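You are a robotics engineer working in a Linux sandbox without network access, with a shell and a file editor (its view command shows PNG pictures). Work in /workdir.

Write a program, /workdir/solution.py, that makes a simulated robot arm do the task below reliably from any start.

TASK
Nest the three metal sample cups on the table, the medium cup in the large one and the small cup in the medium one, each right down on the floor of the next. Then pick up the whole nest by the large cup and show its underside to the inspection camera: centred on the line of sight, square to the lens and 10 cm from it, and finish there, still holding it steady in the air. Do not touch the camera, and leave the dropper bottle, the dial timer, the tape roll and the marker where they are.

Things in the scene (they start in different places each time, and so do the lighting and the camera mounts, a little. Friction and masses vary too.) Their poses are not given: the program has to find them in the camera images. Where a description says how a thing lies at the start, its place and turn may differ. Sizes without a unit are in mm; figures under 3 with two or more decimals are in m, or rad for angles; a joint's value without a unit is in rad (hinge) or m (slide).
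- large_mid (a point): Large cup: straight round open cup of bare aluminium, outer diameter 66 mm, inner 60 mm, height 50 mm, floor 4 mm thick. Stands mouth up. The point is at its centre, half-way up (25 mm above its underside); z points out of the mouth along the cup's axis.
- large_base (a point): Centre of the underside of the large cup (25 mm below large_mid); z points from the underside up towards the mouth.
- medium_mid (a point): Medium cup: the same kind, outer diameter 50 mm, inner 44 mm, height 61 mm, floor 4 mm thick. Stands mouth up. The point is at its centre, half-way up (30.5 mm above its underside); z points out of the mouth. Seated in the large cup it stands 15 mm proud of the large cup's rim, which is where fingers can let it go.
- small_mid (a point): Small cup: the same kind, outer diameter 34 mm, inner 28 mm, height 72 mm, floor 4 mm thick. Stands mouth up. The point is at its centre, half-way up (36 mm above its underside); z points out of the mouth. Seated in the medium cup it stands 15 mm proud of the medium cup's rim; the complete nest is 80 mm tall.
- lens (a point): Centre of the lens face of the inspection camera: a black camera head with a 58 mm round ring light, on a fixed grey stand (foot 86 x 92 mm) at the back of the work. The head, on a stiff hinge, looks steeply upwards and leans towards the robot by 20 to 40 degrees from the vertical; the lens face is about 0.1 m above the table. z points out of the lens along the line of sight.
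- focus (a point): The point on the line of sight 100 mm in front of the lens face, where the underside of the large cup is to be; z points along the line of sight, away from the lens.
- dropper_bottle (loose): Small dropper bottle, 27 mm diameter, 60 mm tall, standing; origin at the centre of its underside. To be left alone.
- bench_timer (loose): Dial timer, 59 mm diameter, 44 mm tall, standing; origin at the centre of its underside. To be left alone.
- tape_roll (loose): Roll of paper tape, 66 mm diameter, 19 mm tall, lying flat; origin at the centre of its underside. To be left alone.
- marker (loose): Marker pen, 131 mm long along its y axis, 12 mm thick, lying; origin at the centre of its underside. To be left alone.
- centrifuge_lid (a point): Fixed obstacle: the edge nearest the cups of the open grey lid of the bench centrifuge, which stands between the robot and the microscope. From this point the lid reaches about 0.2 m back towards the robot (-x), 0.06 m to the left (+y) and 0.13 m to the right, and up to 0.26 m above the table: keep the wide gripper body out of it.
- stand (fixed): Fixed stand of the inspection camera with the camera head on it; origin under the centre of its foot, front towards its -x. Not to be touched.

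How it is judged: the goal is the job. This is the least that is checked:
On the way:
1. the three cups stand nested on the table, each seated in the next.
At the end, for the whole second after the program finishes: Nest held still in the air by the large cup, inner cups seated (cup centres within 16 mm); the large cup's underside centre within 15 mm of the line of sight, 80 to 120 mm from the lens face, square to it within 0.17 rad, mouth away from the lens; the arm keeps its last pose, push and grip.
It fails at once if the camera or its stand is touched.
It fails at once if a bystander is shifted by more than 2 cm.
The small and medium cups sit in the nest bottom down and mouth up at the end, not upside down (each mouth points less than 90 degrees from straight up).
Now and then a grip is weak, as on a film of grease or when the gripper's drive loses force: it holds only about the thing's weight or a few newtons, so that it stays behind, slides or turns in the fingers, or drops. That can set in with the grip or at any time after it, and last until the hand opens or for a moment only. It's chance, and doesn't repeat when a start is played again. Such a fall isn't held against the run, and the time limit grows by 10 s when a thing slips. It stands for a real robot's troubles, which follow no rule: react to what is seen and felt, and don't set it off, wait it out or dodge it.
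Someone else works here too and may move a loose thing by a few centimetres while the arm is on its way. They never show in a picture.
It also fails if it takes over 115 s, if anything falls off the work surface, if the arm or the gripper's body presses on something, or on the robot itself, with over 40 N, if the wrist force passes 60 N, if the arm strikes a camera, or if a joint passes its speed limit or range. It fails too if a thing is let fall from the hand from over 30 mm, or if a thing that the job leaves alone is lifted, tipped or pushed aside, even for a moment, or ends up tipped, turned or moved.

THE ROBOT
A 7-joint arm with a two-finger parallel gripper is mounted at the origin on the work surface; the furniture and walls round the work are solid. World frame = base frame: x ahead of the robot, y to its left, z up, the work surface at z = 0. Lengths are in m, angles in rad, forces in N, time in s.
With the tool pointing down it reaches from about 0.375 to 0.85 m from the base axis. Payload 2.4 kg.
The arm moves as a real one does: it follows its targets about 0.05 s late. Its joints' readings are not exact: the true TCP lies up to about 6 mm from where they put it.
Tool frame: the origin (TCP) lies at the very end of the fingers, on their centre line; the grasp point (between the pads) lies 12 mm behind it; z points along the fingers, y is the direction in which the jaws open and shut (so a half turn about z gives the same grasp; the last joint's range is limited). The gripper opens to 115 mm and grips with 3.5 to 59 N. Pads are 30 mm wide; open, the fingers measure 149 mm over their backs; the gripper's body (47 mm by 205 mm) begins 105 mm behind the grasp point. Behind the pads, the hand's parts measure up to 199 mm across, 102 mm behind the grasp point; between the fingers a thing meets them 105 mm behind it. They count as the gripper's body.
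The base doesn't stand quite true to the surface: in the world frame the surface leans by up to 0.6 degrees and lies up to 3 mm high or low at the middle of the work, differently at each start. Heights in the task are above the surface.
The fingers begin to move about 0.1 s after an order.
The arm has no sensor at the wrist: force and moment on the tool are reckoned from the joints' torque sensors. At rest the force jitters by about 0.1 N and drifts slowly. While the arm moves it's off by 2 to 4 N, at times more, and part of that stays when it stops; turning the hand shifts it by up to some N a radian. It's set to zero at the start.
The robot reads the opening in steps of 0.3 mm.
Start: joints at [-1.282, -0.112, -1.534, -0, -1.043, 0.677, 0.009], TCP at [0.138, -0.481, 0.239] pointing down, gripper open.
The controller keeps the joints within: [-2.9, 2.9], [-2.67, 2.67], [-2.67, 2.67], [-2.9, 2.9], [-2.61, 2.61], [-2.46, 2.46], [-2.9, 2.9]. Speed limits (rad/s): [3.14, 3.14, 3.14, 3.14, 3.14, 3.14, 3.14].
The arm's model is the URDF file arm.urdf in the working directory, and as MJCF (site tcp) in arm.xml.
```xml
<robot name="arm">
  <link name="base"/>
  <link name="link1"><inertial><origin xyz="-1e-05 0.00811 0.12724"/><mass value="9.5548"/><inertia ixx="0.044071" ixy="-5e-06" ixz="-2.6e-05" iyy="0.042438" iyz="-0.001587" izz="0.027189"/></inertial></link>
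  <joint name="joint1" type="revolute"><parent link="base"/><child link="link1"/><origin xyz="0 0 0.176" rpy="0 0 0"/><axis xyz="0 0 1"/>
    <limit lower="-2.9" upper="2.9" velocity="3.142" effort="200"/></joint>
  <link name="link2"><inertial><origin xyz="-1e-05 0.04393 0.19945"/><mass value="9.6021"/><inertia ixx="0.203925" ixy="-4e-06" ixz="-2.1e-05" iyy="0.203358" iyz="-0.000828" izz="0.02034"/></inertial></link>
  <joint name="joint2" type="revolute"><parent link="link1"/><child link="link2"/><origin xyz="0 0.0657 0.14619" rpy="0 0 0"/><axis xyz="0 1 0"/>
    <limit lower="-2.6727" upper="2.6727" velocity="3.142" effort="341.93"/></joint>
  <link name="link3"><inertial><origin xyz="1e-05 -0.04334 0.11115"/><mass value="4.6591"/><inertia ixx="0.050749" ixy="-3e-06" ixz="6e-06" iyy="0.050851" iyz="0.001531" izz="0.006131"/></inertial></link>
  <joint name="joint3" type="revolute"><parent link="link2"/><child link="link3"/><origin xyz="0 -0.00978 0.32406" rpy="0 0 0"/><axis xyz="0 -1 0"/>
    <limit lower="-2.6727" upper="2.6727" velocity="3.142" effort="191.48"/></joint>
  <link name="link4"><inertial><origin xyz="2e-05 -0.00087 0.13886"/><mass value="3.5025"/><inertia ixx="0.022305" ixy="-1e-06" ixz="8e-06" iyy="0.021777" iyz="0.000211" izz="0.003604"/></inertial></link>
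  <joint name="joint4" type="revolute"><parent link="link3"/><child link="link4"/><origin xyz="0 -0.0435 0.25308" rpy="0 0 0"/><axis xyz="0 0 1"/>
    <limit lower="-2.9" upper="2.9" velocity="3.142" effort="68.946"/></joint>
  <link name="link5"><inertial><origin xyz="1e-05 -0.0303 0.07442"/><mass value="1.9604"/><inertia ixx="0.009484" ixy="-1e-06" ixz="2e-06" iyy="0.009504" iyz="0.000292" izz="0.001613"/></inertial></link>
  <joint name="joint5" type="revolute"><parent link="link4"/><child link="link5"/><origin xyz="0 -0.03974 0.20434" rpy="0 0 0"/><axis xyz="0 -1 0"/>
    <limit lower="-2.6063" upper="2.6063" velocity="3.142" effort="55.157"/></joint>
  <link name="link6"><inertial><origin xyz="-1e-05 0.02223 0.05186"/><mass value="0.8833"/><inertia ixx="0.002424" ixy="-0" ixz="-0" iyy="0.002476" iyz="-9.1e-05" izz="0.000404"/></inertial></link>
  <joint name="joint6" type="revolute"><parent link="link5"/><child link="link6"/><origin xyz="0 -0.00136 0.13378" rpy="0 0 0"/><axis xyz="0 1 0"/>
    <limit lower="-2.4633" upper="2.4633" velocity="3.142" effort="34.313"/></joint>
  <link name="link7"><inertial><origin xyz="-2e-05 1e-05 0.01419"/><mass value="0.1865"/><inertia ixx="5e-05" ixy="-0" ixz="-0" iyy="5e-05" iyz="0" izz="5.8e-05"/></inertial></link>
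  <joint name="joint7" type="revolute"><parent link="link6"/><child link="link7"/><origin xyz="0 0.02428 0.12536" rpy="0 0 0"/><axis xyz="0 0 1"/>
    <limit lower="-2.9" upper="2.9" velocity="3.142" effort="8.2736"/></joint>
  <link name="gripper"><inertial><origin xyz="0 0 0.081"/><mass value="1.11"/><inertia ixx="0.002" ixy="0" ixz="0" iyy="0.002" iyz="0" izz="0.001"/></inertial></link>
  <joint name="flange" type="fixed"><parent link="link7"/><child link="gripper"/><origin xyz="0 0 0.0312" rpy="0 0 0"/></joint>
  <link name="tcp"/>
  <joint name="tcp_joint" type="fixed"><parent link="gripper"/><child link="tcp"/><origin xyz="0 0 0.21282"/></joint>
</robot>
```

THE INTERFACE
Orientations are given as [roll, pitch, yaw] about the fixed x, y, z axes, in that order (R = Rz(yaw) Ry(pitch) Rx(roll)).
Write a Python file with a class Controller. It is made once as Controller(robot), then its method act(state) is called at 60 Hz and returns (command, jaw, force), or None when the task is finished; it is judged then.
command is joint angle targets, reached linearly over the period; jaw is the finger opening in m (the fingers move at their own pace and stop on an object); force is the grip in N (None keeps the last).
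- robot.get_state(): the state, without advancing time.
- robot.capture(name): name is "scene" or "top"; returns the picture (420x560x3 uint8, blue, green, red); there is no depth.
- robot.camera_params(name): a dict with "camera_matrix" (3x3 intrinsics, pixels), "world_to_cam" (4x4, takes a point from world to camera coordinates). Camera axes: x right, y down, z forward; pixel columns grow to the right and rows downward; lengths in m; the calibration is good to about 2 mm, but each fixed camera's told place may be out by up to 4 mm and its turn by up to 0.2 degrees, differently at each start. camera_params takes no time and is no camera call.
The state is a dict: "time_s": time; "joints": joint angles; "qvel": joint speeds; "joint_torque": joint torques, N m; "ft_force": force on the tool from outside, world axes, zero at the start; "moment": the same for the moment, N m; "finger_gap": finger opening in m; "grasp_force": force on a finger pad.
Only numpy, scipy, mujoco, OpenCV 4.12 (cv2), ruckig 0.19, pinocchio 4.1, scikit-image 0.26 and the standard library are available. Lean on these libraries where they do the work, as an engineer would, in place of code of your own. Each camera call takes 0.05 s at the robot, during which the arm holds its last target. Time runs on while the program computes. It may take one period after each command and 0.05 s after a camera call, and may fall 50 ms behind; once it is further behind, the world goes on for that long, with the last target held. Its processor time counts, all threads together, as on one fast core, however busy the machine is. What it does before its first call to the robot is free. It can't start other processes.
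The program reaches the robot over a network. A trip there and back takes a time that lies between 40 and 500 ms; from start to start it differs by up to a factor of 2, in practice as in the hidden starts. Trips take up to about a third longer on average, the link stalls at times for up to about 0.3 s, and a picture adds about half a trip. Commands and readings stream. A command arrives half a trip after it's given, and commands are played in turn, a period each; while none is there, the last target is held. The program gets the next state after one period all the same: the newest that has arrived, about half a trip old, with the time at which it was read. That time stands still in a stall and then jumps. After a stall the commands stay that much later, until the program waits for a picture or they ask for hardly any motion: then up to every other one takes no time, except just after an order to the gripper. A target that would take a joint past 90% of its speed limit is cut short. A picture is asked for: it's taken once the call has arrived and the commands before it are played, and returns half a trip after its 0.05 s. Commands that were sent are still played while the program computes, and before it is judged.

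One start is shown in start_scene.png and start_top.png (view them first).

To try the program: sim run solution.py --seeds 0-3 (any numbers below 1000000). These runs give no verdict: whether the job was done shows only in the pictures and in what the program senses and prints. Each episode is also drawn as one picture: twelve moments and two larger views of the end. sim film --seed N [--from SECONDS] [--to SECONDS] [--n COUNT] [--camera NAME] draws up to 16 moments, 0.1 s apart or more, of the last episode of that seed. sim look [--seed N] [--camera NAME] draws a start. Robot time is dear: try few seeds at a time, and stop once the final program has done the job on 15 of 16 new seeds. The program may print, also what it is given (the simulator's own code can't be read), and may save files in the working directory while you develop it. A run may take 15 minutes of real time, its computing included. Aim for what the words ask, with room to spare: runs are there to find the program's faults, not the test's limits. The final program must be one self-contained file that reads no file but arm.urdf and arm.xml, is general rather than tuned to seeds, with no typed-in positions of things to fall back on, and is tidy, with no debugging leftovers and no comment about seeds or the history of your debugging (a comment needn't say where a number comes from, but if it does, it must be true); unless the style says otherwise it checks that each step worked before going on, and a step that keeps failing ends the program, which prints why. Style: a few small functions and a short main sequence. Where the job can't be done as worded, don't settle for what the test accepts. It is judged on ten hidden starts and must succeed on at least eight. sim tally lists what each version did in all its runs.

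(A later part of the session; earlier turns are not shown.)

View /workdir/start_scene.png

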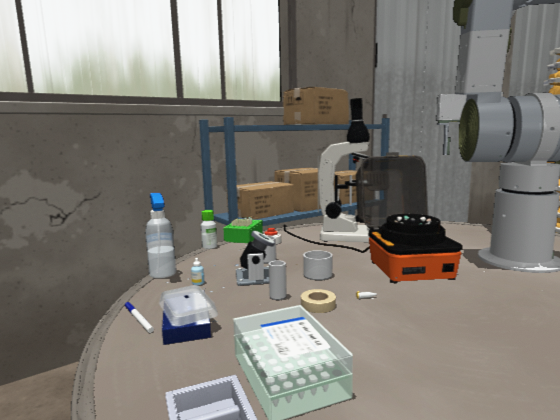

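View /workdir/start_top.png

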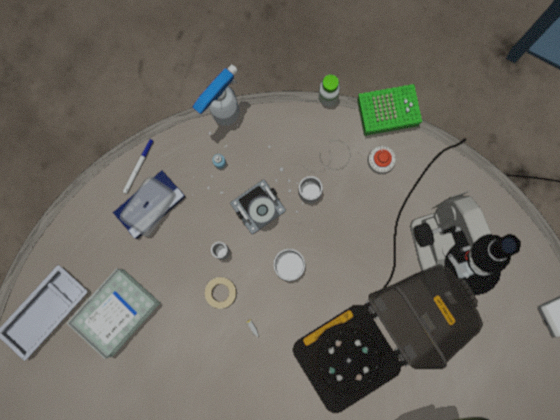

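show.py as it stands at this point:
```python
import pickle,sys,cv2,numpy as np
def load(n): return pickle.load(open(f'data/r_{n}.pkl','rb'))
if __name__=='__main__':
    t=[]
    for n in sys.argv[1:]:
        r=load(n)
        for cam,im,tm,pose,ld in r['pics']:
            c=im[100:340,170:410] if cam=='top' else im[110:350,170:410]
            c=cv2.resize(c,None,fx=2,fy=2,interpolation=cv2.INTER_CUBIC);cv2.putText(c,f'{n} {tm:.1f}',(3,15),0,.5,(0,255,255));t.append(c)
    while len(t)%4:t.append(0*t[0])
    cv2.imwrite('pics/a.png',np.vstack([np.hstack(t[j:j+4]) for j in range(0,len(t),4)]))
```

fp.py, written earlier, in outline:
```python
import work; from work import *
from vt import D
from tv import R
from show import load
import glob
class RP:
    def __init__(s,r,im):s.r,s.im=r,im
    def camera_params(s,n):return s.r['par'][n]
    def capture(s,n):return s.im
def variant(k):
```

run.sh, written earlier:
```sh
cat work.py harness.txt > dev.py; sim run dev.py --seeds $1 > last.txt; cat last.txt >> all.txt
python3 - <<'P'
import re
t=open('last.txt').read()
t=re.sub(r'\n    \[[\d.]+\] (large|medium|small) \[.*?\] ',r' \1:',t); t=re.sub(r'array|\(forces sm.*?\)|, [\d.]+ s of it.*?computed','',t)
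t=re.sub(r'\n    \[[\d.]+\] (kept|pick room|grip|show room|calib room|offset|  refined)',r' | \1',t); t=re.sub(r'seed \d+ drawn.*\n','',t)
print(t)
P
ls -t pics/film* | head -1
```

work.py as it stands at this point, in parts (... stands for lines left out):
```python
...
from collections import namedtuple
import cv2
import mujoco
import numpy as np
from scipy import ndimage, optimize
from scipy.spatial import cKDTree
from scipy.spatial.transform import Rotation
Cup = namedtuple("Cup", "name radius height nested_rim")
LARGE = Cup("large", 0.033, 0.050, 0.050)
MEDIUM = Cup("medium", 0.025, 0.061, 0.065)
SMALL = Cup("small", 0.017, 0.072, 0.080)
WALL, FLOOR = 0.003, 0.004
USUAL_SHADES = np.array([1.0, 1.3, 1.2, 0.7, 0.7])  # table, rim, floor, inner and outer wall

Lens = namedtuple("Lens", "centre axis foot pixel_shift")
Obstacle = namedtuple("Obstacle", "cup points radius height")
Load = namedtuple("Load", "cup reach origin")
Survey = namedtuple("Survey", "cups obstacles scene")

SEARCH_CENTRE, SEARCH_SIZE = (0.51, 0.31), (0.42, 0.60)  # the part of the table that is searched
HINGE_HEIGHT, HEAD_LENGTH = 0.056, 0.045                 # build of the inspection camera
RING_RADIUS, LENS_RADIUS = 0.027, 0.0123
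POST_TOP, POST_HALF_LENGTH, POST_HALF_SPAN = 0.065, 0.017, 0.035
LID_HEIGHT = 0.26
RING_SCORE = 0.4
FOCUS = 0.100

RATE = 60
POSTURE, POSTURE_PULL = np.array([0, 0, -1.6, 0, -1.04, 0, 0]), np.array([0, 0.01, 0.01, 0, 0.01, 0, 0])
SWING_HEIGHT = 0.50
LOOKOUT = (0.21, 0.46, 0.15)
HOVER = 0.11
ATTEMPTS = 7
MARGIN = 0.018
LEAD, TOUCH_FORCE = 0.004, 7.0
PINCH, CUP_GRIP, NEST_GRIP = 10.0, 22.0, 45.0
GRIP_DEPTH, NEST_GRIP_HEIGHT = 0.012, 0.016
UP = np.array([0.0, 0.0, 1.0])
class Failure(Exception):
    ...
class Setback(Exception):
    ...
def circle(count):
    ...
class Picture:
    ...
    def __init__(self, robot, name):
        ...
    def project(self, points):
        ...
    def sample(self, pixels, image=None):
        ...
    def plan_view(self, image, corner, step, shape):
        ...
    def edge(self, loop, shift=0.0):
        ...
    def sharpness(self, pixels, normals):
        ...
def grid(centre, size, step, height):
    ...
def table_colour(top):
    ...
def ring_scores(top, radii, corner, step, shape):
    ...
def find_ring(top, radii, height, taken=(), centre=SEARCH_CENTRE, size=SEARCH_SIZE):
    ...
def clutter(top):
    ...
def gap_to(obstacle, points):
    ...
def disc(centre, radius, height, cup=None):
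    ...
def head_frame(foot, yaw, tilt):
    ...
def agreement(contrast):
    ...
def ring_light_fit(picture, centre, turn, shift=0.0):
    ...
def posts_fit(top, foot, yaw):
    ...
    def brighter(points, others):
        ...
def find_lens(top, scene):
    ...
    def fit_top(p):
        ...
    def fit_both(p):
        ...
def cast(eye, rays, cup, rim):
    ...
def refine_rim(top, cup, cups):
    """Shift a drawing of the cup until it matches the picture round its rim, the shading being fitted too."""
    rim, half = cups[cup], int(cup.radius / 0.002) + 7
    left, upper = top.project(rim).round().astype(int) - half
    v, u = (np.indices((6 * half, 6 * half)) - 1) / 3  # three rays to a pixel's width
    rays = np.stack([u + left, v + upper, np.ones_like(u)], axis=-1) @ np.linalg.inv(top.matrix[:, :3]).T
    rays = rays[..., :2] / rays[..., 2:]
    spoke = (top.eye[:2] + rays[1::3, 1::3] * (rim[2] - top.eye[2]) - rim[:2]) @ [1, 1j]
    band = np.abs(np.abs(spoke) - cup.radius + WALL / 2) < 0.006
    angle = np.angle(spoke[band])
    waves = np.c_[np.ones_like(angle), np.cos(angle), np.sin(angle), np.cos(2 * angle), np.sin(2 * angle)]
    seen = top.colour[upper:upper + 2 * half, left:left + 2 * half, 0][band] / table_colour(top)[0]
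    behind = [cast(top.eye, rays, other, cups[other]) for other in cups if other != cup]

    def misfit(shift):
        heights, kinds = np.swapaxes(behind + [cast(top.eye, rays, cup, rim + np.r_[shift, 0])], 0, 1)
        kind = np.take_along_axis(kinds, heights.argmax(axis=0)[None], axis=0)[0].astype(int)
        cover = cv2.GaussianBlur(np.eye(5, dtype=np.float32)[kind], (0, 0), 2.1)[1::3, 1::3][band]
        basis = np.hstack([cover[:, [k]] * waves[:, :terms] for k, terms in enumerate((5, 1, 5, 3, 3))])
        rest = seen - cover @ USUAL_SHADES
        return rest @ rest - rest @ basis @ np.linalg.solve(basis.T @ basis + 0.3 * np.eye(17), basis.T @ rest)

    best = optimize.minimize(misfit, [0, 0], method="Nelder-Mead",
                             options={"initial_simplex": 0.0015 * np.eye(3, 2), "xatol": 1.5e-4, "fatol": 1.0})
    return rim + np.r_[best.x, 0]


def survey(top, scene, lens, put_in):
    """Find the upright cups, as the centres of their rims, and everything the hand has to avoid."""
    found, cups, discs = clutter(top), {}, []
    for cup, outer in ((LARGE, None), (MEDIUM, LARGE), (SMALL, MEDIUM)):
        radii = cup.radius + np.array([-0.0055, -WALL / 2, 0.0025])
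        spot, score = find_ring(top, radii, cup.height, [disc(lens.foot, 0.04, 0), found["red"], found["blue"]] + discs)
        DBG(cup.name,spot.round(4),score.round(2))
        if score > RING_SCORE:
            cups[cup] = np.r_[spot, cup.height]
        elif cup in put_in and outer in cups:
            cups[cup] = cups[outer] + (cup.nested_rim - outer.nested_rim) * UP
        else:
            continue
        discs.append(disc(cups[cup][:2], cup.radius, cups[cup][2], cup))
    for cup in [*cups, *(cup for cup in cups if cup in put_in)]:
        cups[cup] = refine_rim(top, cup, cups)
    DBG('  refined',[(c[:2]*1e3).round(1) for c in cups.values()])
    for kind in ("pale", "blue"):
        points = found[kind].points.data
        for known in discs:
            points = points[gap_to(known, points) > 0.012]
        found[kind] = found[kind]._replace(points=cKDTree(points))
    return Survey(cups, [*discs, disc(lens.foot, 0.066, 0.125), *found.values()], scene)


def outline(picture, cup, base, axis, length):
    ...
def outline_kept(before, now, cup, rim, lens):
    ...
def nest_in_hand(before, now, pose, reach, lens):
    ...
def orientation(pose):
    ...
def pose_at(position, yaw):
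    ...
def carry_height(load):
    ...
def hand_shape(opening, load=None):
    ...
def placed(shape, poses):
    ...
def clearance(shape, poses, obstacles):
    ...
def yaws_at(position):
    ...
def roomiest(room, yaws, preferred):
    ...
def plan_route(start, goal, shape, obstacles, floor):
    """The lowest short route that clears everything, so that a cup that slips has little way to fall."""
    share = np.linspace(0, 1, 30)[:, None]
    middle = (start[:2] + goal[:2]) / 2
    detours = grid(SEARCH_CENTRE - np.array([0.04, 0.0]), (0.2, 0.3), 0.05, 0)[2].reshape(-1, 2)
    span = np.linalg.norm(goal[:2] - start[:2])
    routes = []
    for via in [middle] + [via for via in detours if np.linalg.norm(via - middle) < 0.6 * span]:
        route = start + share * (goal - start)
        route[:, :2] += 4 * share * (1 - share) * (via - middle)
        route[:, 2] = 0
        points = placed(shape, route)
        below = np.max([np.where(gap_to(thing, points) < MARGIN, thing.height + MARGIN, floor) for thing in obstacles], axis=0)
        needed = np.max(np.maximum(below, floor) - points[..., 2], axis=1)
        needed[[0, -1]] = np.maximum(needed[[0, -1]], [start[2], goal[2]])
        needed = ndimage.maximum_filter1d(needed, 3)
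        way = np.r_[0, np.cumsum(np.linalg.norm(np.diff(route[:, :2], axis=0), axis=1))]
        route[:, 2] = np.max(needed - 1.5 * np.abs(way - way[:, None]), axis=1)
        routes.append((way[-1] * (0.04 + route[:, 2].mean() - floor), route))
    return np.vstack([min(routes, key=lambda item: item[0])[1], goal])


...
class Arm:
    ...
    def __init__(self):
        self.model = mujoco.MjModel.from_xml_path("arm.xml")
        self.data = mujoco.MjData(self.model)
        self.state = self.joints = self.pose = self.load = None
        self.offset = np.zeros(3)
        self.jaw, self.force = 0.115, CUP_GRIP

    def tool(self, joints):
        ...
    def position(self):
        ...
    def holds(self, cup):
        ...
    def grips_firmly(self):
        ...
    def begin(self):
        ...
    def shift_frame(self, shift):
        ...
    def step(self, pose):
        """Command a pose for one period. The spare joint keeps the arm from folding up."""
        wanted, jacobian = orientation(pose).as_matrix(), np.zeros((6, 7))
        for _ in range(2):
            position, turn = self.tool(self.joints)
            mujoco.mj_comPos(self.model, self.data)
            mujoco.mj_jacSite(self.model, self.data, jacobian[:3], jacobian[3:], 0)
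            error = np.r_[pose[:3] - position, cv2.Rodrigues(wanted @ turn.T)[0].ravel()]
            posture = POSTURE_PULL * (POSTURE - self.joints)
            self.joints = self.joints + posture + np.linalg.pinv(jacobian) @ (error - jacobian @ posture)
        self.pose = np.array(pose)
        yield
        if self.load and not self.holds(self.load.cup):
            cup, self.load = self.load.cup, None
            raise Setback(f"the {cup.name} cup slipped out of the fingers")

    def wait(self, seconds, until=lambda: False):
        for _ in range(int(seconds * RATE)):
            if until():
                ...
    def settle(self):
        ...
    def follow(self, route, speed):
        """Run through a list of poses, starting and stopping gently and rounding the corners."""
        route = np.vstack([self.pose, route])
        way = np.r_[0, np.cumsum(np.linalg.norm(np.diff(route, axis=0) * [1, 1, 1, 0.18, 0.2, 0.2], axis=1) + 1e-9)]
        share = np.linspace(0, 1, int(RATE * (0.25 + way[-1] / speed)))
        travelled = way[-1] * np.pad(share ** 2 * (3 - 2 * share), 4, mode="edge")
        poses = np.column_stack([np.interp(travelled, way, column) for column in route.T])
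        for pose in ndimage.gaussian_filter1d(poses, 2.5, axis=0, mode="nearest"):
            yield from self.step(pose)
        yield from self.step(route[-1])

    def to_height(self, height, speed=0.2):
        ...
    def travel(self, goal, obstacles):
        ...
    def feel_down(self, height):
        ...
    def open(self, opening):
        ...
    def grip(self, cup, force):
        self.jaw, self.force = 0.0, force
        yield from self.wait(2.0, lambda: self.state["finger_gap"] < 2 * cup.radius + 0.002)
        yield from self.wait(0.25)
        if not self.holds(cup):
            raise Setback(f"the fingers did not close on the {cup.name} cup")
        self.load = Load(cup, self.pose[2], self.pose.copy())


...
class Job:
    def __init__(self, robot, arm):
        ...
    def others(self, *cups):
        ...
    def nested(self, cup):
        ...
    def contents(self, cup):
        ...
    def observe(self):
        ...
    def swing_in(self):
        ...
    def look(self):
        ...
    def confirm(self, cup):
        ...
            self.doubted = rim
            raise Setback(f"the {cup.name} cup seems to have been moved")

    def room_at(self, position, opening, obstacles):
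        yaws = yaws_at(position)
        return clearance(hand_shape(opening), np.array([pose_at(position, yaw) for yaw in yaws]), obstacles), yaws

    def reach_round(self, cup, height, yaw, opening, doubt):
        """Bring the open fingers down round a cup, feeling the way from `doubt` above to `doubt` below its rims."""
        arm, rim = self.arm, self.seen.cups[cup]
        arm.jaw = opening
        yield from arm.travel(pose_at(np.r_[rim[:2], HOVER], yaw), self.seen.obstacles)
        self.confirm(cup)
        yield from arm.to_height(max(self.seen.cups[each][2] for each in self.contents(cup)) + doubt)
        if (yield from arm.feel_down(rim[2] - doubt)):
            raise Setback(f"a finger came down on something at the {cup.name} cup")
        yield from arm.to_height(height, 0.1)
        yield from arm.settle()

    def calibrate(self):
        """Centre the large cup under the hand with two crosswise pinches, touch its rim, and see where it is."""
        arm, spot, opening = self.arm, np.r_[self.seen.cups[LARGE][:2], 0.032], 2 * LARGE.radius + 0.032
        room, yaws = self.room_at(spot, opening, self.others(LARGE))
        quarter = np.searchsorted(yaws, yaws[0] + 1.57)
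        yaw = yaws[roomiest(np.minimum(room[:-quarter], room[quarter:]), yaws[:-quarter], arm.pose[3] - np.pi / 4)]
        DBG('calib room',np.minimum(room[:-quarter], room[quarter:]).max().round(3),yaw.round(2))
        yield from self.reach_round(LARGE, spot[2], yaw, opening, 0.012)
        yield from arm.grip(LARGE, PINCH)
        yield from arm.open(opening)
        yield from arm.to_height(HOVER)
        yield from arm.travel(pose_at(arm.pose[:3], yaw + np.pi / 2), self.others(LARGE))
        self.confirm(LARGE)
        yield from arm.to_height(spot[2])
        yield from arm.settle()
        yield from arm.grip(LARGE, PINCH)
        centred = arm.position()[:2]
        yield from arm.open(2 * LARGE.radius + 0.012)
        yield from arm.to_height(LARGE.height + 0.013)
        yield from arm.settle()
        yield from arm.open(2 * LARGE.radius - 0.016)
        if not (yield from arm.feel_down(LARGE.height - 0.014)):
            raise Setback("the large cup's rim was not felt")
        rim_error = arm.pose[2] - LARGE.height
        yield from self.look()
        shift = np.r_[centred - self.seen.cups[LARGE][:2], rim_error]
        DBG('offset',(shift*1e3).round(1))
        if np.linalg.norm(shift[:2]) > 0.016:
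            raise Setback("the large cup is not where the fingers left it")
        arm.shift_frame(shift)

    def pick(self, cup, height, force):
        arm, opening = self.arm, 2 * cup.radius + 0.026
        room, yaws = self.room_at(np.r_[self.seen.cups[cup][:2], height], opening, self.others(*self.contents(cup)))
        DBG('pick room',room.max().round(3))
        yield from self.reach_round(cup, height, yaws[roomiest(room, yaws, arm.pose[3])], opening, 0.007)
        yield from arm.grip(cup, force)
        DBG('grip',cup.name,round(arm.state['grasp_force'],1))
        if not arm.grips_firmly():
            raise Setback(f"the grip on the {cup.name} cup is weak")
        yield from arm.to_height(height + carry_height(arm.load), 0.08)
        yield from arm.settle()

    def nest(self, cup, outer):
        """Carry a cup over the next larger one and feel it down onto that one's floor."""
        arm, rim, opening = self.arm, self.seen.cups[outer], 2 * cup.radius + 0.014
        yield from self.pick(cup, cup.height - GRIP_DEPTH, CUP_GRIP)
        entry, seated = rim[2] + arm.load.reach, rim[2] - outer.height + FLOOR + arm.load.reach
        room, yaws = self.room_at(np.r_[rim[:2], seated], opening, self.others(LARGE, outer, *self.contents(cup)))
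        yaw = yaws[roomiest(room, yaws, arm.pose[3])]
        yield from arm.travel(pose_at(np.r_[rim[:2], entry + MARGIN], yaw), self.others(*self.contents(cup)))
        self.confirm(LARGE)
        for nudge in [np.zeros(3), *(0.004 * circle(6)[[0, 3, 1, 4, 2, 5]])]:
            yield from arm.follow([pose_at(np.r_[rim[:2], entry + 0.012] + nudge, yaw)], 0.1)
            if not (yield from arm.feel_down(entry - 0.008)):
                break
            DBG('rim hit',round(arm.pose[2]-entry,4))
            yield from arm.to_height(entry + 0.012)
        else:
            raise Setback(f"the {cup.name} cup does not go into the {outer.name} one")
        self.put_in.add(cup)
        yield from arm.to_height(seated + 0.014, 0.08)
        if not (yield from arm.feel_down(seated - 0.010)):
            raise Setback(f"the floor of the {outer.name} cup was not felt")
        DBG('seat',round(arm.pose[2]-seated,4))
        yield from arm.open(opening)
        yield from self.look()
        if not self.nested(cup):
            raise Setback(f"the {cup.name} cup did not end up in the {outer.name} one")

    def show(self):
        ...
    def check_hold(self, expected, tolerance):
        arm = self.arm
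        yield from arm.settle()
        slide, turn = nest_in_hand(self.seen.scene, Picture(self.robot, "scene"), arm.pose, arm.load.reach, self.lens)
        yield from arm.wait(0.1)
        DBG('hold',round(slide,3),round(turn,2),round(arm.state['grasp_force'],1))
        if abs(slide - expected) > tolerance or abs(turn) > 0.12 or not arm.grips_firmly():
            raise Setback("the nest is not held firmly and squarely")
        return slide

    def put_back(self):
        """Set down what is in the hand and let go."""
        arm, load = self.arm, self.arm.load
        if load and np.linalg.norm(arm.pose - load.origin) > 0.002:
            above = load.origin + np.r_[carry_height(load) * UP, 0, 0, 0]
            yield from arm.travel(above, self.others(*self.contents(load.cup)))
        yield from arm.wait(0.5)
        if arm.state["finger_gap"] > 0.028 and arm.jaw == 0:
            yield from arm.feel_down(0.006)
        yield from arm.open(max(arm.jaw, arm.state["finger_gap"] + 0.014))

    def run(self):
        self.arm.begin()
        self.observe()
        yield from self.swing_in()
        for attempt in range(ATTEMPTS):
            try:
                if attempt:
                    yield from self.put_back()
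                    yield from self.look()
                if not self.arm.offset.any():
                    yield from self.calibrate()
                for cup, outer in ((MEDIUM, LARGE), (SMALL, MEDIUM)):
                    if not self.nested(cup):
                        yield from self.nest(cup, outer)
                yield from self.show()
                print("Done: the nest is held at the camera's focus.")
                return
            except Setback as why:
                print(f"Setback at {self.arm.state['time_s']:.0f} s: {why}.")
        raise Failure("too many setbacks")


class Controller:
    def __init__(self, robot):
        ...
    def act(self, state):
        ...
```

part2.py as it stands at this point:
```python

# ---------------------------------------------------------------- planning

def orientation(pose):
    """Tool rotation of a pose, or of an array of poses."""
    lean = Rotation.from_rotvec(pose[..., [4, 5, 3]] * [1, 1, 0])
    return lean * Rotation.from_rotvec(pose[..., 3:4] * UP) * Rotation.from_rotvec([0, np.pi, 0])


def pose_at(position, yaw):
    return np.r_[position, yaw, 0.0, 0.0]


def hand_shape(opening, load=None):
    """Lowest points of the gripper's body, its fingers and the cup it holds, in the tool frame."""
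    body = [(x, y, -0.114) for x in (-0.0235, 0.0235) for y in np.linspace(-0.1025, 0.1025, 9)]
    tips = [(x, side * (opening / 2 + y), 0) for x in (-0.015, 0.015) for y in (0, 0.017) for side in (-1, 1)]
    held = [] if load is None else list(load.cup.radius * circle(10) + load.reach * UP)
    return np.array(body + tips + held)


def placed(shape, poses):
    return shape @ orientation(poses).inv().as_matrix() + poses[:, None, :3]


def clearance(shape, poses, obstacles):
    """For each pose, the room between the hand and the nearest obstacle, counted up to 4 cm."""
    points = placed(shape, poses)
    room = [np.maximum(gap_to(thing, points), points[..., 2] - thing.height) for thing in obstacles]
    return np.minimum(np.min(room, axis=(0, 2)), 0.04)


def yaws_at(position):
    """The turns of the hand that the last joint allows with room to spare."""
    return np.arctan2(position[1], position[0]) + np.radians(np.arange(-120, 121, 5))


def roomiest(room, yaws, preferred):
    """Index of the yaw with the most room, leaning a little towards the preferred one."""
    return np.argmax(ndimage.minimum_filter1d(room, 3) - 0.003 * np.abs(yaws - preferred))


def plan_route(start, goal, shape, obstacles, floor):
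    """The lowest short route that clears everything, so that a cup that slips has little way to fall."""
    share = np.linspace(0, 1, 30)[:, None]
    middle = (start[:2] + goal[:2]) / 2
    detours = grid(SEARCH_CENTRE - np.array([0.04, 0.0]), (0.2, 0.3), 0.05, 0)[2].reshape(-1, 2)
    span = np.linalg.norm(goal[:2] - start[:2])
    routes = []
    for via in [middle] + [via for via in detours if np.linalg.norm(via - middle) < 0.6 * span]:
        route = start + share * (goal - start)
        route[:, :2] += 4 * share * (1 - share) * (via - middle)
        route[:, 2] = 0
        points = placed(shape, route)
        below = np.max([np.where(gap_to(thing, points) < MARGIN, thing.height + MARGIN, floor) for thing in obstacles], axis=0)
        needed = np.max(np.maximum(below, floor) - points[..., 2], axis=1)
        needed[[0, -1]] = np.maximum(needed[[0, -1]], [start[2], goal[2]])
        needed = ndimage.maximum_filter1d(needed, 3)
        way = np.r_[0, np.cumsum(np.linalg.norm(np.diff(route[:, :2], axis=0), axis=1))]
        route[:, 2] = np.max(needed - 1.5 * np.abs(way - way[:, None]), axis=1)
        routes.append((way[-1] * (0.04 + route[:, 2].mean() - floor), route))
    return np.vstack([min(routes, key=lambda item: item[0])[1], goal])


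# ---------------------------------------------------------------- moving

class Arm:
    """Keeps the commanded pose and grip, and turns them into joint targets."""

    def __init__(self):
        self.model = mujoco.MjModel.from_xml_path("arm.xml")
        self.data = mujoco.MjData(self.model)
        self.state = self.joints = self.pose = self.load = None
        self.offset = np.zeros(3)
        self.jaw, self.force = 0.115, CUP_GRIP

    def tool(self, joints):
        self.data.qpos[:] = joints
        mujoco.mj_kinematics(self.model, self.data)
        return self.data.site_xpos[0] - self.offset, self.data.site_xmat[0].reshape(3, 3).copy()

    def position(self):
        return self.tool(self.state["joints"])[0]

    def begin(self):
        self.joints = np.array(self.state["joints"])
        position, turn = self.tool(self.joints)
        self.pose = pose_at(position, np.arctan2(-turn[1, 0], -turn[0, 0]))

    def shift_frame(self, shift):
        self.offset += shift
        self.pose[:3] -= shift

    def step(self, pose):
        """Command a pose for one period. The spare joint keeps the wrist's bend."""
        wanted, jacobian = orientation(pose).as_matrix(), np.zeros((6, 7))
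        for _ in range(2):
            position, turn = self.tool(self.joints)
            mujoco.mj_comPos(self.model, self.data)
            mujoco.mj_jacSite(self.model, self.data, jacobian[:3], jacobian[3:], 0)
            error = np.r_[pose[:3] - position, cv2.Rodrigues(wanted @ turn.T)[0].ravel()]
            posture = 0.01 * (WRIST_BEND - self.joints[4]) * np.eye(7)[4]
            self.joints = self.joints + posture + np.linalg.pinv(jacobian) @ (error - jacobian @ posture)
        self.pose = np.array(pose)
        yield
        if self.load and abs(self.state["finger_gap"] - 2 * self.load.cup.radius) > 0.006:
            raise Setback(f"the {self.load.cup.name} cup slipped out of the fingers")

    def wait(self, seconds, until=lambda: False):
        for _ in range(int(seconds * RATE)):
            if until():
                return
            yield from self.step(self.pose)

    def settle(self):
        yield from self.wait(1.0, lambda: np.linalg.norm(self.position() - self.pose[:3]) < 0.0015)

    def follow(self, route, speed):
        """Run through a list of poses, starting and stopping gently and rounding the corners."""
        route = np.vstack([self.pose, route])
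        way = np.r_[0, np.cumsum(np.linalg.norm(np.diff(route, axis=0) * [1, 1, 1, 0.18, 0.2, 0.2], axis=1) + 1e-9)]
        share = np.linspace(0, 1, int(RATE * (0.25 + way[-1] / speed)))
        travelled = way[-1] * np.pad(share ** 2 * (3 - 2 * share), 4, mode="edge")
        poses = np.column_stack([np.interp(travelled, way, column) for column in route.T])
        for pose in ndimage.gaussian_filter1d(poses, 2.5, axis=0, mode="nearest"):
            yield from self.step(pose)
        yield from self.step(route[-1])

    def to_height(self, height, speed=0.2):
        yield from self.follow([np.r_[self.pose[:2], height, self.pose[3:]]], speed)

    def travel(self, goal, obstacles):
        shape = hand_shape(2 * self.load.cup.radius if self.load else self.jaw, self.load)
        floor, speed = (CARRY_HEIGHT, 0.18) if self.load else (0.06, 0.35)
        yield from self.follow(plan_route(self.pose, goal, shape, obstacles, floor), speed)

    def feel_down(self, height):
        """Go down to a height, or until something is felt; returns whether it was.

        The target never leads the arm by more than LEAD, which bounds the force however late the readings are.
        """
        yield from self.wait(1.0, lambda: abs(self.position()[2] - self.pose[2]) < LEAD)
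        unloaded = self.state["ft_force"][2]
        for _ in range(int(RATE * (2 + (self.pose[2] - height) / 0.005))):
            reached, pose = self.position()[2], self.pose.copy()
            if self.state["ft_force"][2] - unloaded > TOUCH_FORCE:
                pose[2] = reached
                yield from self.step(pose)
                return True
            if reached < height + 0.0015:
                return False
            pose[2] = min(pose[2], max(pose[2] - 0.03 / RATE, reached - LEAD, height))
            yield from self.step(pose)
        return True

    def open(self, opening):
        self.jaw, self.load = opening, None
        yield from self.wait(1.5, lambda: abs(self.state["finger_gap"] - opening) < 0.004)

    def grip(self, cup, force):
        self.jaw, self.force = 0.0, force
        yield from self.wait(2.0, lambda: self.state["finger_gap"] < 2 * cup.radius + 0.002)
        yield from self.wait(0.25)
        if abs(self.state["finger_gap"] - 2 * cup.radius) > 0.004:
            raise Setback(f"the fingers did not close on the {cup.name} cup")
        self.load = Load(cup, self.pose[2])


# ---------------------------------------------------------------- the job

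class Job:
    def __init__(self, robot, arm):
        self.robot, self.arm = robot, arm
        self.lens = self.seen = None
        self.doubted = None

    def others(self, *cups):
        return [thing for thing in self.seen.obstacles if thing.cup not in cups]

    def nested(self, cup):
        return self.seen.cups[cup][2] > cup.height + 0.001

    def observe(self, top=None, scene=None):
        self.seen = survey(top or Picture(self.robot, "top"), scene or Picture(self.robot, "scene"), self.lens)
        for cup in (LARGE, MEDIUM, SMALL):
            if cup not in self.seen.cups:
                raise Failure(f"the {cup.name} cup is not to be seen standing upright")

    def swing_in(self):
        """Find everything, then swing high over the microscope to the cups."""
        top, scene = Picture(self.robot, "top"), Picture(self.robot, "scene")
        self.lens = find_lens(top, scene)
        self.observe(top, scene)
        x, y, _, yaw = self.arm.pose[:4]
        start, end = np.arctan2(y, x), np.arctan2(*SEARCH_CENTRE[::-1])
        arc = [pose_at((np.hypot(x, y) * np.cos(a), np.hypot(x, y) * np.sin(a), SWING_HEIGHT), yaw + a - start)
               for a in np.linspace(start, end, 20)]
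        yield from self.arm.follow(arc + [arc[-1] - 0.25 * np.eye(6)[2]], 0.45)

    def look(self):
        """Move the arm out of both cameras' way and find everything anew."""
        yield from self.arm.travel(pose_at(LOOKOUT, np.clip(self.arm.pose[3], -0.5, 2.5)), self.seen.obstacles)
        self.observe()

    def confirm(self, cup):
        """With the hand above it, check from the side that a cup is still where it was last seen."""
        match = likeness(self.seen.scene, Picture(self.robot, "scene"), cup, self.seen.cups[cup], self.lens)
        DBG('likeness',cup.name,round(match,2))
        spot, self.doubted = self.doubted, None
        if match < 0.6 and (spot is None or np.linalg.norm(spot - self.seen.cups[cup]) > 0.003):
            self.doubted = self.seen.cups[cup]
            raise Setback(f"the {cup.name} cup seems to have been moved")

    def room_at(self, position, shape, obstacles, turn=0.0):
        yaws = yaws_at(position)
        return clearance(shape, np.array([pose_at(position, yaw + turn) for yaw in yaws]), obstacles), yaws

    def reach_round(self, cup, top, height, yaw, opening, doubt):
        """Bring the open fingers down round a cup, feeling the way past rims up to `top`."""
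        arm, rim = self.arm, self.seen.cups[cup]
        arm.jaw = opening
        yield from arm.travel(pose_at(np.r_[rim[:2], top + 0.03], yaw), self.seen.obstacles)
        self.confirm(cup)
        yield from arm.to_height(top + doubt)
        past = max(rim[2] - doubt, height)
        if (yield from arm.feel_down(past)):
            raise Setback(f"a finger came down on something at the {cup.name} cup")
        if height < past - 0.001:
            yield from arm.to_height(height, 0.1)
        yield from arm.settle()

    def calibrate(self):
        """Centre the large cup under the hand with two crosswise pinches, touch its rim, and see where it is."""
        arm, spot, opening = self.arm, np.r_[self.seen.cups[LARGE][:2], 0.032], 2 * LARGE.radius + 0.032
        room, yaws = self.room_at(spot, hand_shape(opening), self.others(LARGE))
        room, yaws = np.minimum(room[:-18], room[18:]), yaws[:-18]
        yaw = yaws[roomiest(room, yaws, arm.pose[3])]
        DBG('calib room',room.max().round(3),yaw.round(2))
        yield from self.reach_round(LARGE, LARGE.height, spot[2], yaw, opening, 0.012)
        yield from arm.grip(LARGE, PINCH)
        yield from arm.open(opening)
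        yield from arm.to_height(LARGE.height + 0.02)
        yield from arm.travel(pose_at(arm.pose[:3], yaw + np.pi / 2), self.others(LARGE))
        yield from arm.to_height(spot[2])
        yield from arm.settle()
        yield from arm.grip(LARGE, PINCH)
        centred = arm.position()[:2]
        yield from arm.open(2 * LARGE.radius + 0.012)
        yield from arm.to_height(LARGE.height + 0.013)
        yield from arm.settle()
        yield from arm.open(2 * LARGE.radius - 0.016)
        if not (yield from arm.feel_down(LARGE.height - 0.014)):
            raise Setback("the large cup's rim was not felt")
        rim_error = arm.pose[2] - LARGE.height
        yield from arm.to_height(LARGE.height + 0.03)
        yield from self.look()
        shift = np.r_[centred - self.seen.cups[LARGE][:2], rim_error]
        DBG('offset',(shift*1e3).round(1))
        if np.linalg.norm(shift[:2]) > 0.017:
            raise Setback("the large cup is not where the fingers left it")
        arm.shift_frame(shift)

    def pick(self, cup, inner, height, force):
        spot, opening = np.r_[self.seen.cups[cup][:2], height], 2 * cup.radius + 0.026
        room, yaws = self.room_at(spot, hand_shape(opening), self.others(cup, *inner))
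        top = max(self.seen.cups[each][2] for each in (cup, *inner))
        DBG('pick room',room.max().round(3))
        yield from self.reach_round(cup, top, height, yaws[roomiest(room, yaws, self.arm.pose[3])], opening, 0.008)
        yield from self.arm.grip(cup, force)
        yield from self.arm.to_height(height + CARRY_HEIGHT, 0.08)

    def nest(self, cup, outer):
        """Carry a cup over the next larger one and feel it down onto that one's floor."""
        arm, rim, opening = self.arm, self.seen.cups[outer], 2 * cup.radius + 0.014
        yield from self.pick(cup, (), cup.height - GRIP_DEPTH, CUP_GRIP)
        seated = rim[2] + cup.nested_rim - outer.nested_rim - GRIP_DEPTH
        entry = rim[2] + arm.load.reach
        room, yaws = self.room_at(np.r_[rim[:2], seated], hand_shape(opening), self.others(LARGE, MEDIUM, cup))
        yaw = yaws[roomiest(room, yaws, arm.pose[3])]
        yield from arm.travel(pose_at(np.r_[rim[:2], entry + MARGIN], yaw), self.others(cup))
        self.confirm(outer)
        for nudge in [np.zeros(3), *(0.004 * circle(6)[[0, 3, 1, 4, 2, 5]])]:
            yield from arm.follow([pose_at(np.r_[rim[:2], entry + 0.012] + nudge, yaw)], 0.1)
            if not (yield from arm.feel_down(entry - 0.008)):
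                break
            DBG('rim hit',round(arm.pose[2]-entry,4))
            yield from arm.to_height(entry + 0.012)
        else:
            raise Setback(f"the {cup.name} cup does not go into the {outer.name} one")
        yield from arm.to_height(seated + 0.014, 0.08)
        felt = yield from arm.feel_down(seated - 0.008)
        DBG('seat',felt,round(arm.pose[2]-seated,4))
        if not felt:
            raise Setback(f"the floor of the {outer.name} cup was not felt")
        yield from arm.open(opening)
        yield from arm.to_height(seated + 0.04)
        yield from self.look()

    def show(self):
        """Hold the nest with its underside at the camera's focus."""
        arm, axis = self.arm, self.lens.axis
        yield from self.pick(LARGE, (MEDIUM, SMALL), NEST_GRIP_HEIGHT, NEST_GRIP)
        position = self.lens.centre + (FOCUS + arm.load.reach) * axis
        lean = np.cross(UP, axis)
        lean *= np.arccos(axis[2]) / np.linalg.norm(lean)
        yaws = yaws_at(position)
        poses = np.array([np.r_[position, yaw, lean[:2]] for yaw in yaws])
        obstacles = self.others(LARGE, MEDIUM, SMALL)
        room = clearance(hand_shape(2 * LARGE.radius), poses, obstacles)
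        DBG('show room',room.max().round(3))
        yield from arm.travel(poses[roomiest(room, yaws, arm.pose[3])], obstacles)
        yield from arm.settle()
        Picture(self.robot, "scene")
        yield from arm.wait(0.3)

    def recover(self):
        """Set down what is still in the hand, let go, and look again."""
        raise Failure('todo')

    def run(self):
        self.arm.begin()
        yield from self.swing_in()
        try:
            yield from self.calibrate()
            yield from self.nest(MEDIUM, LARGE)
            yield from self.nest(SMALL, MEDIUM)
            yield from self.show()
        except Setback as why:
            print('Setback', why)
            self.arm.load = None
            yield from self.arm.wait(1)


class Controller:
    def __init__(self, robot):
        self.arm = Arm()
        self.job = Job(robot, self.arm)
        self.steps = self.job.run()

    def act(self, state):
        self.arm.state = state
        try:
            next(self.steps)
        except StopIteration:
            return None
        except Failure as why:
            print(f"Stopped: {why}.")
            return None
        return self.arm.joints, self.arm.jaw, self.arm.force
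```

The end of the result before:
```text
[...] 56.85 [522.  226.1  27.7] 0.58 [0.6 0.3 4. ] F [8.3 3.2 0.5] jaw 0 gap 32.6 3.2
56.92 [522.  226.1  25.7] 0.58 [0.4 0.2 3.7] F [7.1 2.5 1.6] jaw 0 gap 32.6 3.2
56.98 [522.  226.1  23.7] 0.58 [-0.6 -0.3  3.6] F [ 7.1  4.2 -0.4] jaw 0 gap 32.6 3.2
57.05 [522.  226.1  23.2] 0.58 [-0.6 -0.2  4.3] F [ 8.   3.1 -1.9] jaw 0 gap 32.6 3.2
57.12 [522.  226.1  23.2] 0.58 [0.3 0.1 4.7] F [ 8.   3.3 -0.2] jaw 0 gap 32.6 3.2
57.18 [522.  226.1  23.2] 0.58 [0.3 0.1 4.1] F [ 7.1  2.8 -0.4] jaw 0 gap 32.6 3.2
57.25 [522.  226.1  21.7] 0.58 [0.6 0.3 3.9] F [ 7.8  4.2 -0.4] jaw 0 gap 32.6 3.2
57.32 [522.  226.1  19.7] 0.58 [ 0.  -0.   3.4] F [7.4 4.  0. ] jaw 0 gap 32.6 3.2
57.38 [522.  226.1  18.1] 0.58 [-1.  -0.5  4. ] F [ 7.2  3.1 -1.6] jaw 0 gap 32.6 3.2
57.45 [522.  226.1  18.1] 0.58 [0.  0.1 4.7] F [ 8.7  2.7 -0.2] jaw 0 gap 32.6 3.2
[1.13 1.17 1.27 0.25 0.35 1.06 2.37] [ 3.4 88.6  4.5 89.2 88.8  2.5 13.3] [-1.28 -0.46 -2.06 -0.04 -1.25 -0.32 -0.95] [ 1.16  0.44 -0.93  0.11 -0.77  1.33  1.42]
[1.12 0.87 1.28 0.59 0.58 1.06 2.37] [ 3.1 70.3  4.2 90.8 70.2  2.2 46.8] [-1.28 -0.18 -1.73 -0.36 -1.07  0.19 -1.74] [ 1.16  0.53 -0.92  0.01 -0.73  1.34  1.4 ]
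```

```bash
cd /workdir; python3 - <<'E'
from show import *
import glob
for f in sorted(glob.glob('data/r_*.pkl')):
    r=pickle.load(open(f,'rb'));L=r['log'];o=[];cur=None
    for st,pose,pos,jaw,fo,ld in L:
        if ld: cur=[fo,min(cur[1],st['grasp_force']) if cur else st['grasp_force']]
        elif cur:o.append(tuple(np.round(cur,1).tolist()));cur=None
    print(f,o,cur)
E
python3 - <<'E'
s=open('/workdir/work.py').read()
def rep(a,b):
    global s
    assert s.count(a)==1,a
    s=s.replace(a,b)
rep('0.18, 0.2, 0.2]','0.23, 0.2, 0.2]')
rep('"cup reach origin"','"cup reach"')
rep('Load(cup, self.pose[2], self.pose.copy())','Load(cup, self.pose[2])')
rep('''        if self.load and not self.holds(self.load.cup):
            cup, self.load = self.load.cup, None
            raise Setback(f"the {cup.name} cup slipped out of the fingers")
''','''        if self.load and not self.holds(self.load.cup):
            cup, self.load, self.carrying = self.load.cup, None, False
            raise Setback(f"the {cup.name} cup slipped out of the fingers")
        if self.carrying and not self.grips_firmly():
            self.carrying = False
            raise Setback(f"the grip on the {self.load.cup.name} cup has gone weak")
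''')
rep('''        self.offset = np.zeros(3)
''','''        self.offset, self.carrying = np.zeros(3), False
''')
rep('''        self.confirm(LARGE)
        yield from arm.to_height(spot[2])
        yield from arm.settle()
''','''        yield from self.lower_round(LARGE, spot[2], 0.010)
''')
rep('''    def reach_round(self, cup, height, yaw, opening, doubt):
        """Bring the open fingers down round a cup, feeling the way from `doubt` above to `doubt` below its rims."""
        arm, rim = self.arm, self.seen.cups[cup]
        arm.jaw = opening
        yield from arm.travel(pose_at(np.r_[rim[:2], HOVER], yaw), self.seen.obstacles)
        self.confirm(cup)
''','''    def approach(self, cup, yaw, opening):
        self.arm.jaw = opening
        yield from self.arm.travel(pose_at(np.r_[self.seen.cups[cup][:2], HOVER], yaw), self.seen.obstacles)
        self.confirm(cup)

    def lower_round(self, cup, height, doubt):
        """Bring the open fingers down round a cup, feeling the way from `doubt` above to `doubt` below its rims."""
        arm, rim = self.arm, self.seen.cups[cup]
''')
rep('''        yield from self.reach_round(LARGE, spot[2], yaw, opening, 0.012)
''','''        yield from self.approach(LARGE, yaw, opening)
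        yield from self.lower_round(LARGE, spot[2], 0.010)
''')
rep('''        yield from self.reach_round(cup, height, yaws[roomiest(room, yaws, arm.pose[3])], opening, 0.007)
        yield from arm.grip(cup, force)
        DBG('grip',cup.name,round(arm.state['grasp_force'],1))
        if not arm.grips_firmly():
            raise Setback(f"the grip on the {cup.name} cup is weak")
''','''        yield from self.approach(cup, yaws[roomiest(room, yaws, arm.pose[3])], opening)
        yield from self.lower_round(cup, height, 0.007)
        yield from arm.grip(cup, force)
        if not arm.grips_firmly():
            print(f"The grip on the {cup.name} cup is weak: gripping again.")
            yield from arm.open(2 * cup.radius + 0.012)
            yield from arm.grip(cup, force)
        arm.carrying = True
''')
rep('''        self.confirm(LARGE)
        for nudge''','''        self.confirm(LARGE)
        arm.carrying = False  # from here on the nearest place to set it down is in the outer cup
        for nudge''')
rep(''' or abs(turn) > 0.12 or not arm.grips_firmly():
            raise Setback("the nest is not held firmly and squarely")''',''' or abs(turn) > 0.12:
            raise Setback("the nest has slid or turned in the fingers")''')
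a=s.index('    def put_back'); b=s.index('    def run(')
s=s[:a]+'''    def set_down(self):
        """Stand what is in the hand on the nearest free spot of the table and let go."""
        arm, load = self.arm, self.arm.load
        arm.carrying = False
        if load:
            obstacles = self.others(*self.contents(load.cup))
            spots = np.vstack([arm.pose[:2], grid(OPEN_CENTRE, OPEN_SIZE, 0.02, 0)[2].reshape(-1, 2)])
            poses = np.array([pose_at(np.r_[spot, load.reach], arm.pose[3]) for spot in spots])
            room = clearance(hand_shape(2 * load.cup.radius + 0.02, load), poses, obstacles)
            pose = poses[np.argmax(10 * np.minimum(room, 0.02) - np.linalg.norm(spots - arm.pose[:2], axis=1))]
            if np.linalg.norm(pose[:2] - arm.pose[:2]) > 0.001 or arm.pose[4:].any():
                yield from arm.travel(pose + np.r_[carry_height(load) * UP, 0, 0, 0], obstacles)
            yield from arm.to_height(min(arm.pose[2], load.reach + carry_height(load)))
            yield from arm.feel_down(load.reach - 0.005)
        else:
            yield from arm.wait(0.6)
            if arm.jaw == 0 and (arm.holds(MEDIUM) or arm.holds(SMALL)):
                yield from arm.feel_down(max(arm.pose[2] - 0.03, LARGE.height))
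        yield from arm.open(max(arm.jaw, arm.state["finger_gap"] + 0.014))

'''+s[b:]
rep('self.put_back()','self.set_down()')
rep('grid(SEARCH_CENTRE - np.array([0.04, 0.0]), (0.2, 0.3), 0.05, 0)','grid(OPEN_CENTRE, OPEN_SIZE, 0.05, 0)')
rep('HINGE_HEIGHT, HEAD_LENGTH =','OPEN_CENTRE, OPEN_SIZE = (0.49, 0.31), (0.20, 0.30)      # its middle, for detours and for setting down\nHINGE_HEIGHT, HEAD_LENGTH =')
open('/workdir/work.py','w').write(s)
E
bash run.sh 12-19 | sed 's/refined [^|]*//g'
```

```text
data/r_d34056.pkl [] None
data/r_d7317f.pkl [(22.0, 22.0), (22.0, 22.0)] None
data/r_db5a46.pkl [(22.0, 22.0)] None
data/r_dbdb76.pkl [(22.0, 22.0), (22.0, 22.0)] [45.0, 44.977918323129416]
data/r_dbde52.pkl [(22.0, 22.0), (22.0, 22.0)] [45.0, 44.971270048990846]
data/r_dbdea4.pkl [(22.0, 22.0), (22.0, 22.0)] [45.0, 44.98773956671357]
data/r_e31c76.pkl [(22.0, 22.0), (22.0, 22.0)] [45.0, 44.96850349009037]
data/r_e32e82.pkl [(22.0, 22.0), (22.0, 22.0)] [45.0, 44.84889155253768]
data/r_e36f91.pkl [(22.0, 9.3), (22.0, 22.0), (22.0, 22.0)] [45.0, 44.9969861889258]
data/r_e47c0d.pkl [(22.0, 22.0), (22.0, 22.0)] [45.0, 44.98902440071106]
data/r_e487ad.pkl [(22.0, 10.4), (22.0, 22.0), (22.0, 3.2), (22.0, 22.0)] [45.0, 44.965645149350166]
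data/r_e4d4d2.pkl [(22.0, 22.0), (22.0, 22.0)] [45.0, 44.94010588154197]
seed 12: ran (61.14 s)
  peaks : {'wrist_N': 10.8, 'joint_speed': 0.61}
  printed:
    [0.0] lens [0.6035 0.4032] [ 6.4 27.6] [ 1.5 -1.2] 6.89 306 large:0.6 medium:0.69 small:0.72 |   | calib room 0.016 -0.72 | kept large 0.98 large:0.59 medium:0.69 small:0.72 |   | offset [-5.6 -7.3 -2.7] | pick room 0.035 | kept medium 0.99 | kept large 0.99
    [31.9] seat -0.0016 large:0.78 medium:0.29 small:0.72 |   | pick room 0.04 | kept small 0.98 | kept large 0.99
    [45.2] seat 0.0 large:0.78 medium:0.26 small:0.28 |   | show room 0.04 | pick room 0.027 | kept large 1.0
    The grip on the large cup is weak: gripping again.
    [58.9] hold -0.002 0.0 45.0
    [59.7] hold -0.002 0.0 45.0
    Done: the nest is held at the camera's focus.
    LOG e77cf8
seed 13: ran (67.86 s)
  peaks : {'wrist_N': 11.69, 'joint_speed': 0.6}; upsets: ['medium was moved 32 mm at 5.0 s']
  printed:
    [0.0] lens [0.648  0.3443] [ 9.4 22.3] [ 2.1 -0.3] 6.81 234 large:0.7 medium:0.67 small:0.77 |   | calib room 0.021 -0.2 | kept large 0.98 large:0.68 medium:0.62 small:0.77 |   | offset [-7.  -3.  -3.6] | pick room 0.04 | kept medium 1.0
    The grip on the medium cup is weak: gripping again. | kept large 0.99
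    [35.2] seat -0.002 large:0.87 medium:0.25 small:0.77 |   | pick room 0.04 | kept small 0.99 | kept large 0.98
    [50.8] seat -0.0018 large:0.9 medium:0.24 small:0.28 |   | show room 0.04 | pick room 0.04 | kept large 0.98
    [65.5] hold -0.002 0.05 44.9
    [66.4] hold -0.002 0.05 44.9
    Done: the nest is held at the camera's focus.
    LOG e7c169
seed 14: ran (60.14 s)
  peaks : {'wrist_N': 19.03, 'joint_speed': 0.6}
  printed:
    [0.0] lens [0.5896 0.2905] [31.5 32.7] [-0.1 -0.2] 5.92 296 large:0.78 medium:0.78 small:0.92 |   | calib room 0.036 -0.2 | kept large 0.99 large:0.71 medium:0.78 small:0.92 |   | offset [-2.5 -8.4 -4.4] | pick room 0.04 | kept medium 0.99 | kept large 0.99
    [32.2] seat -0.0018 large:0.71 medium:0.39 small:0.92 |   | pick room 0.04 | kept small 0.97 | kept large 0.99
    [45.1] seat -0.0008 large:0.74 medium:0.29 small:0.3 |   | show room 0.04 | pick room 0.04 | kept large 0.99
    [57.9] hold -0.004 0.0 45.0
    [58.7] hold -0.004 0.0 45.0
    Done: the nest is held at the camera's focus.
    LOG e76e69
seed 15: ran (61.79 s)
  peaks : {'wrist_N': 17.5, 'joint_speed': 0.6}
  printed:
    [0.0] lens [0.604  0.2259] [ 1.5 31.3] [1.8 2.1] 6.57 227 large:0.6 medium:0.63 small:0.71 |   | calib room 0.013 -0.71 | kept large 0.99 large:0.61 medium:0.62 small:0.72 |   | offset [-2.9 -7.  -5.1] | pick room 0.04 | kept medium 0.99
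    The grip on the medium cup is weak: gripping again. | kept large 0.99
    [33.8] seat 0.0017 large:0.68 medium:0.26 small:0.72 |   | pick room 0.035 | kept small 0.96 | kept large 0.99
    [46.7] seat -0.0006 large:0.66 medium:0.26 small:0.3 |   | show room 0.04 | pick room 0.04 | kept large 0.99
    [59.5] hold -0.002 0.0 45.0
    [60.3] hold -0.004 0.0 45.0
    Done: the nest is held at the camera's focus.
    LOG e7d544
seed 16: ran (60.48 s)
  peaks : {'wrist_N': 15.71, 'joint_speed': 0.6}; upsets: ['medium was moved 20 mm at 5.4 s']
  printed:
    [0.0] lens [0.6086 0.2132] [12.4 31.5] [-1.1  1. ] 6.86 335 large:0.66 medium:0.71 small:0.69 |   | calib room 0.035 0.3 | kept large 0.99 large:0.65 medium:0.73 small:0.69 |   | offset [-1.1 -0.5 -0.4] | pick room 0.032 | kept medium 0.96 | kept large 0.99
    [32.1] seat -0.0033 large:0.82 medium:0.27 small:0.69 |   | pick room 0.04 | kept small 0.99 | kept large 0.99
    [45.6] seat -0.0011 large:0.82 medium:0.27 small:0.28 |   | show room 0.04 | pick room 0.04 | kept large 0.99
    [58.2] hold -0.002 0.0 45.0
    [59.0] hold -0.004 0.0 45.0
    Done: the nest is held at the camera's focus.
    LOG e8b427
seed 17: ran (69.31 s)
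  peaks : {'wrist_N': 15.61, 'joint_speed': 0.62}
  printed:
    [0.0] lens [0.6528 0.22  ] [13.4 25.6] [-2.4 -0.5] 5.94 204 large:0.56 medium:0.71 small:0.88 |   | calib room 0.023 0.43 | kept large 1.0 large:0.57 medium:0.71 small:0.88 |   | offset [-0.6 -4.7 -1.7] | pick room 0.03 | kept medium 1.0 | kept large 1.0
    [36.1] seat -0.0009 large:0.79 medium:0.26 small:0.87 |   | pick room 0.03 | kept small 1.0 | kept large 1.0
    [52.1] seat 0.0006 large:0.8 medium:0.26 small:0.3 |   | show room 0.04 | pick room 0.04 | kept large 1.0
    [66.7] hold -0.004 0.0 45.0
    [67.8] hold -0.004 0.0 45.0
    Done: the nest is held at the camera's focus.
    LOG e8c172
seed 18: ran (67.88 s)
  peaks : {'wrist_N': 12.71, 'joint_speed': 0.6}; upsets: ['medium was moved 35 mm at 5.9 s']
  printed:
    [0.0] lens [0.6081 0.2016] [ 2.9 38.4] [ 2.2 -0. ] 6.19 191 large:0.62 medium:0.72 small:0.65 |   | calib room 0.025 0.22 | kept large 0.98 large:0.67 medium:0.67 small:0.66 |   | offset [-4.4 -9.1 -1.9] | pick room 0.029 | kept medium 0.98 | kept large 0.99
    [34.2] seat -0.0014 large:0.91 medium:0.3 small:0.66 |   | pick room 0.039 | kept small 0.99
    The grip on the small cup is weak: gripping again. | kept large 0.99
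    [51.0] seat 0.0001 large:0.91 medium:0.27 small:0.29 |   | show room 0.04 | pick room 0.04 | kept large 0.99
    [65.5] hold -0.002 0.0 45.0
    [66.4] hold -0.002 0.0 45.0
    Done: the nest is held at the camera's focus.
    LOG e91742
seed 19: ran (64.18 s)
  peaks : {'wrist_N': 12.37, 'joint_speed': 0.6}
  printed:
    [0.0] lens [0.5734 0.3738] [ 1.6 27.3] [ 1.9 -0.8] 6.8 269 large:0.63 medium:0.7 small:0.61 |   | calib room 0.029 0.07 | kept large 0.99 large:0.65 medium:0.7 small:0.61 |   | offset [-4.7 -9.2 -2.9] | pick room 0.04 | kept medium 0.99 | kept large 0.98
    [34.6] seat -0.0 large:0.78 medium:0.24 small:0.61 |   | pick room 0.026 | kept small 0.97 | kept large 0.99
    [48.8] seat -0.0006 large:0.78 medium:0.23 small:0.28 |   | show room 0.04 | pick room 0.04 | kept large 0.98
    [61.7] hold -0.004 0.0 45.0
    [62.7] hold -0.002 0.05 45.0
    Done: the nest is held at the camera's focus.
    LOG e91872
8 run

pics/film_37_19.png
```

```bash
cd /workdir; python3 - <<'E'
s=open('/workdir/work.py').read()
def rep(a,b):
    global s
    assert s.count(a)==1,a
    s=s.replace(a,b)
rep('''    """Shift a drawing of the cup until it matches the picture round its rim, the shading being fitted too."""''','''    """Shift a drawing of the cup until it matches the picture round its rim, the shading being fitted too.

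    Returns the rim's centre, and the misfit as a share of that of a drawing without the cup.
    """''')
rep('return rim + np.r_[best.x, 0]','return rim + np.r_[best.x, 0], best.fun / misfit([1.0, 1.0])')
rep('cups[cup] = refine_rim(top, cup, cups)','cups[cup], _ = refine_rim(top, cup, cups)')
open('/workdir/work.py','w').write(s)
E
cat > nt.py <<'E'
from fp import *
import sys,glob,pickle
np.set_printoptions(precision=2,suppress=True,linewidth=200)
pos={MEDIUM:[],SMALL:[]};neg={MEDIUM:[],SMALL:[]};free=[]
for f in sorted(glob.glob('data/r_*.pkl')):
    if 'd7317f' in f or 'd34056' in f: continue
    r=pickle.load(open(f,'rb'));l=Lens(*r['lens'])
    for p in [p for p in r['pics'] if p[0]=='top'][1:]:
        T=Picture(RP(r,p[1]),'top');msgs=[];work.DBG=lambda *a:msgs.append(a)
        s=survey(T,None,l,{MEDIUM,SMALL});c=s.cups
        for m in msgs[:3]:
            if .33<m[2]<.5: print(f,p[2],m)
        for cup,outer in((MEDIUM,LARGE),(SMALL,MEDIUM)):
            if cup==SMALL and c[MEDIUM][2]<.064: continue
            cc={k:v for k,v in c.items() if k.radius>cup.radius};cc[cup]=cc[outer]+.015*UP
            x,q=refine_rim(T,cup,cc);(pos if c[cup][2]>cup.height+.001 else neg)[cup].append(q)
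for k in pos: print(k.name,'nested',np.sort(pos[k]),'\n empty',np.sort(neg[k]))
E
python3 nt.py
```

```text
Traceback (most recent call last):
  File "/workdir/nt.py", line 1, in <module>
    from fp import *
  File "/workdir/fp.py", line 1, in <module>
    import work; from work import *
    ^^^^^^^^^^^
  File "/workdir/work.py", line 11, in <module>
    import mujoco
  File "/workdir/nt.py", line 3, in <module>
    np.set_printoptions(precision=2,suppress=True,linewidth=200)
    ^^
NameError: name 'np' is not defined
```

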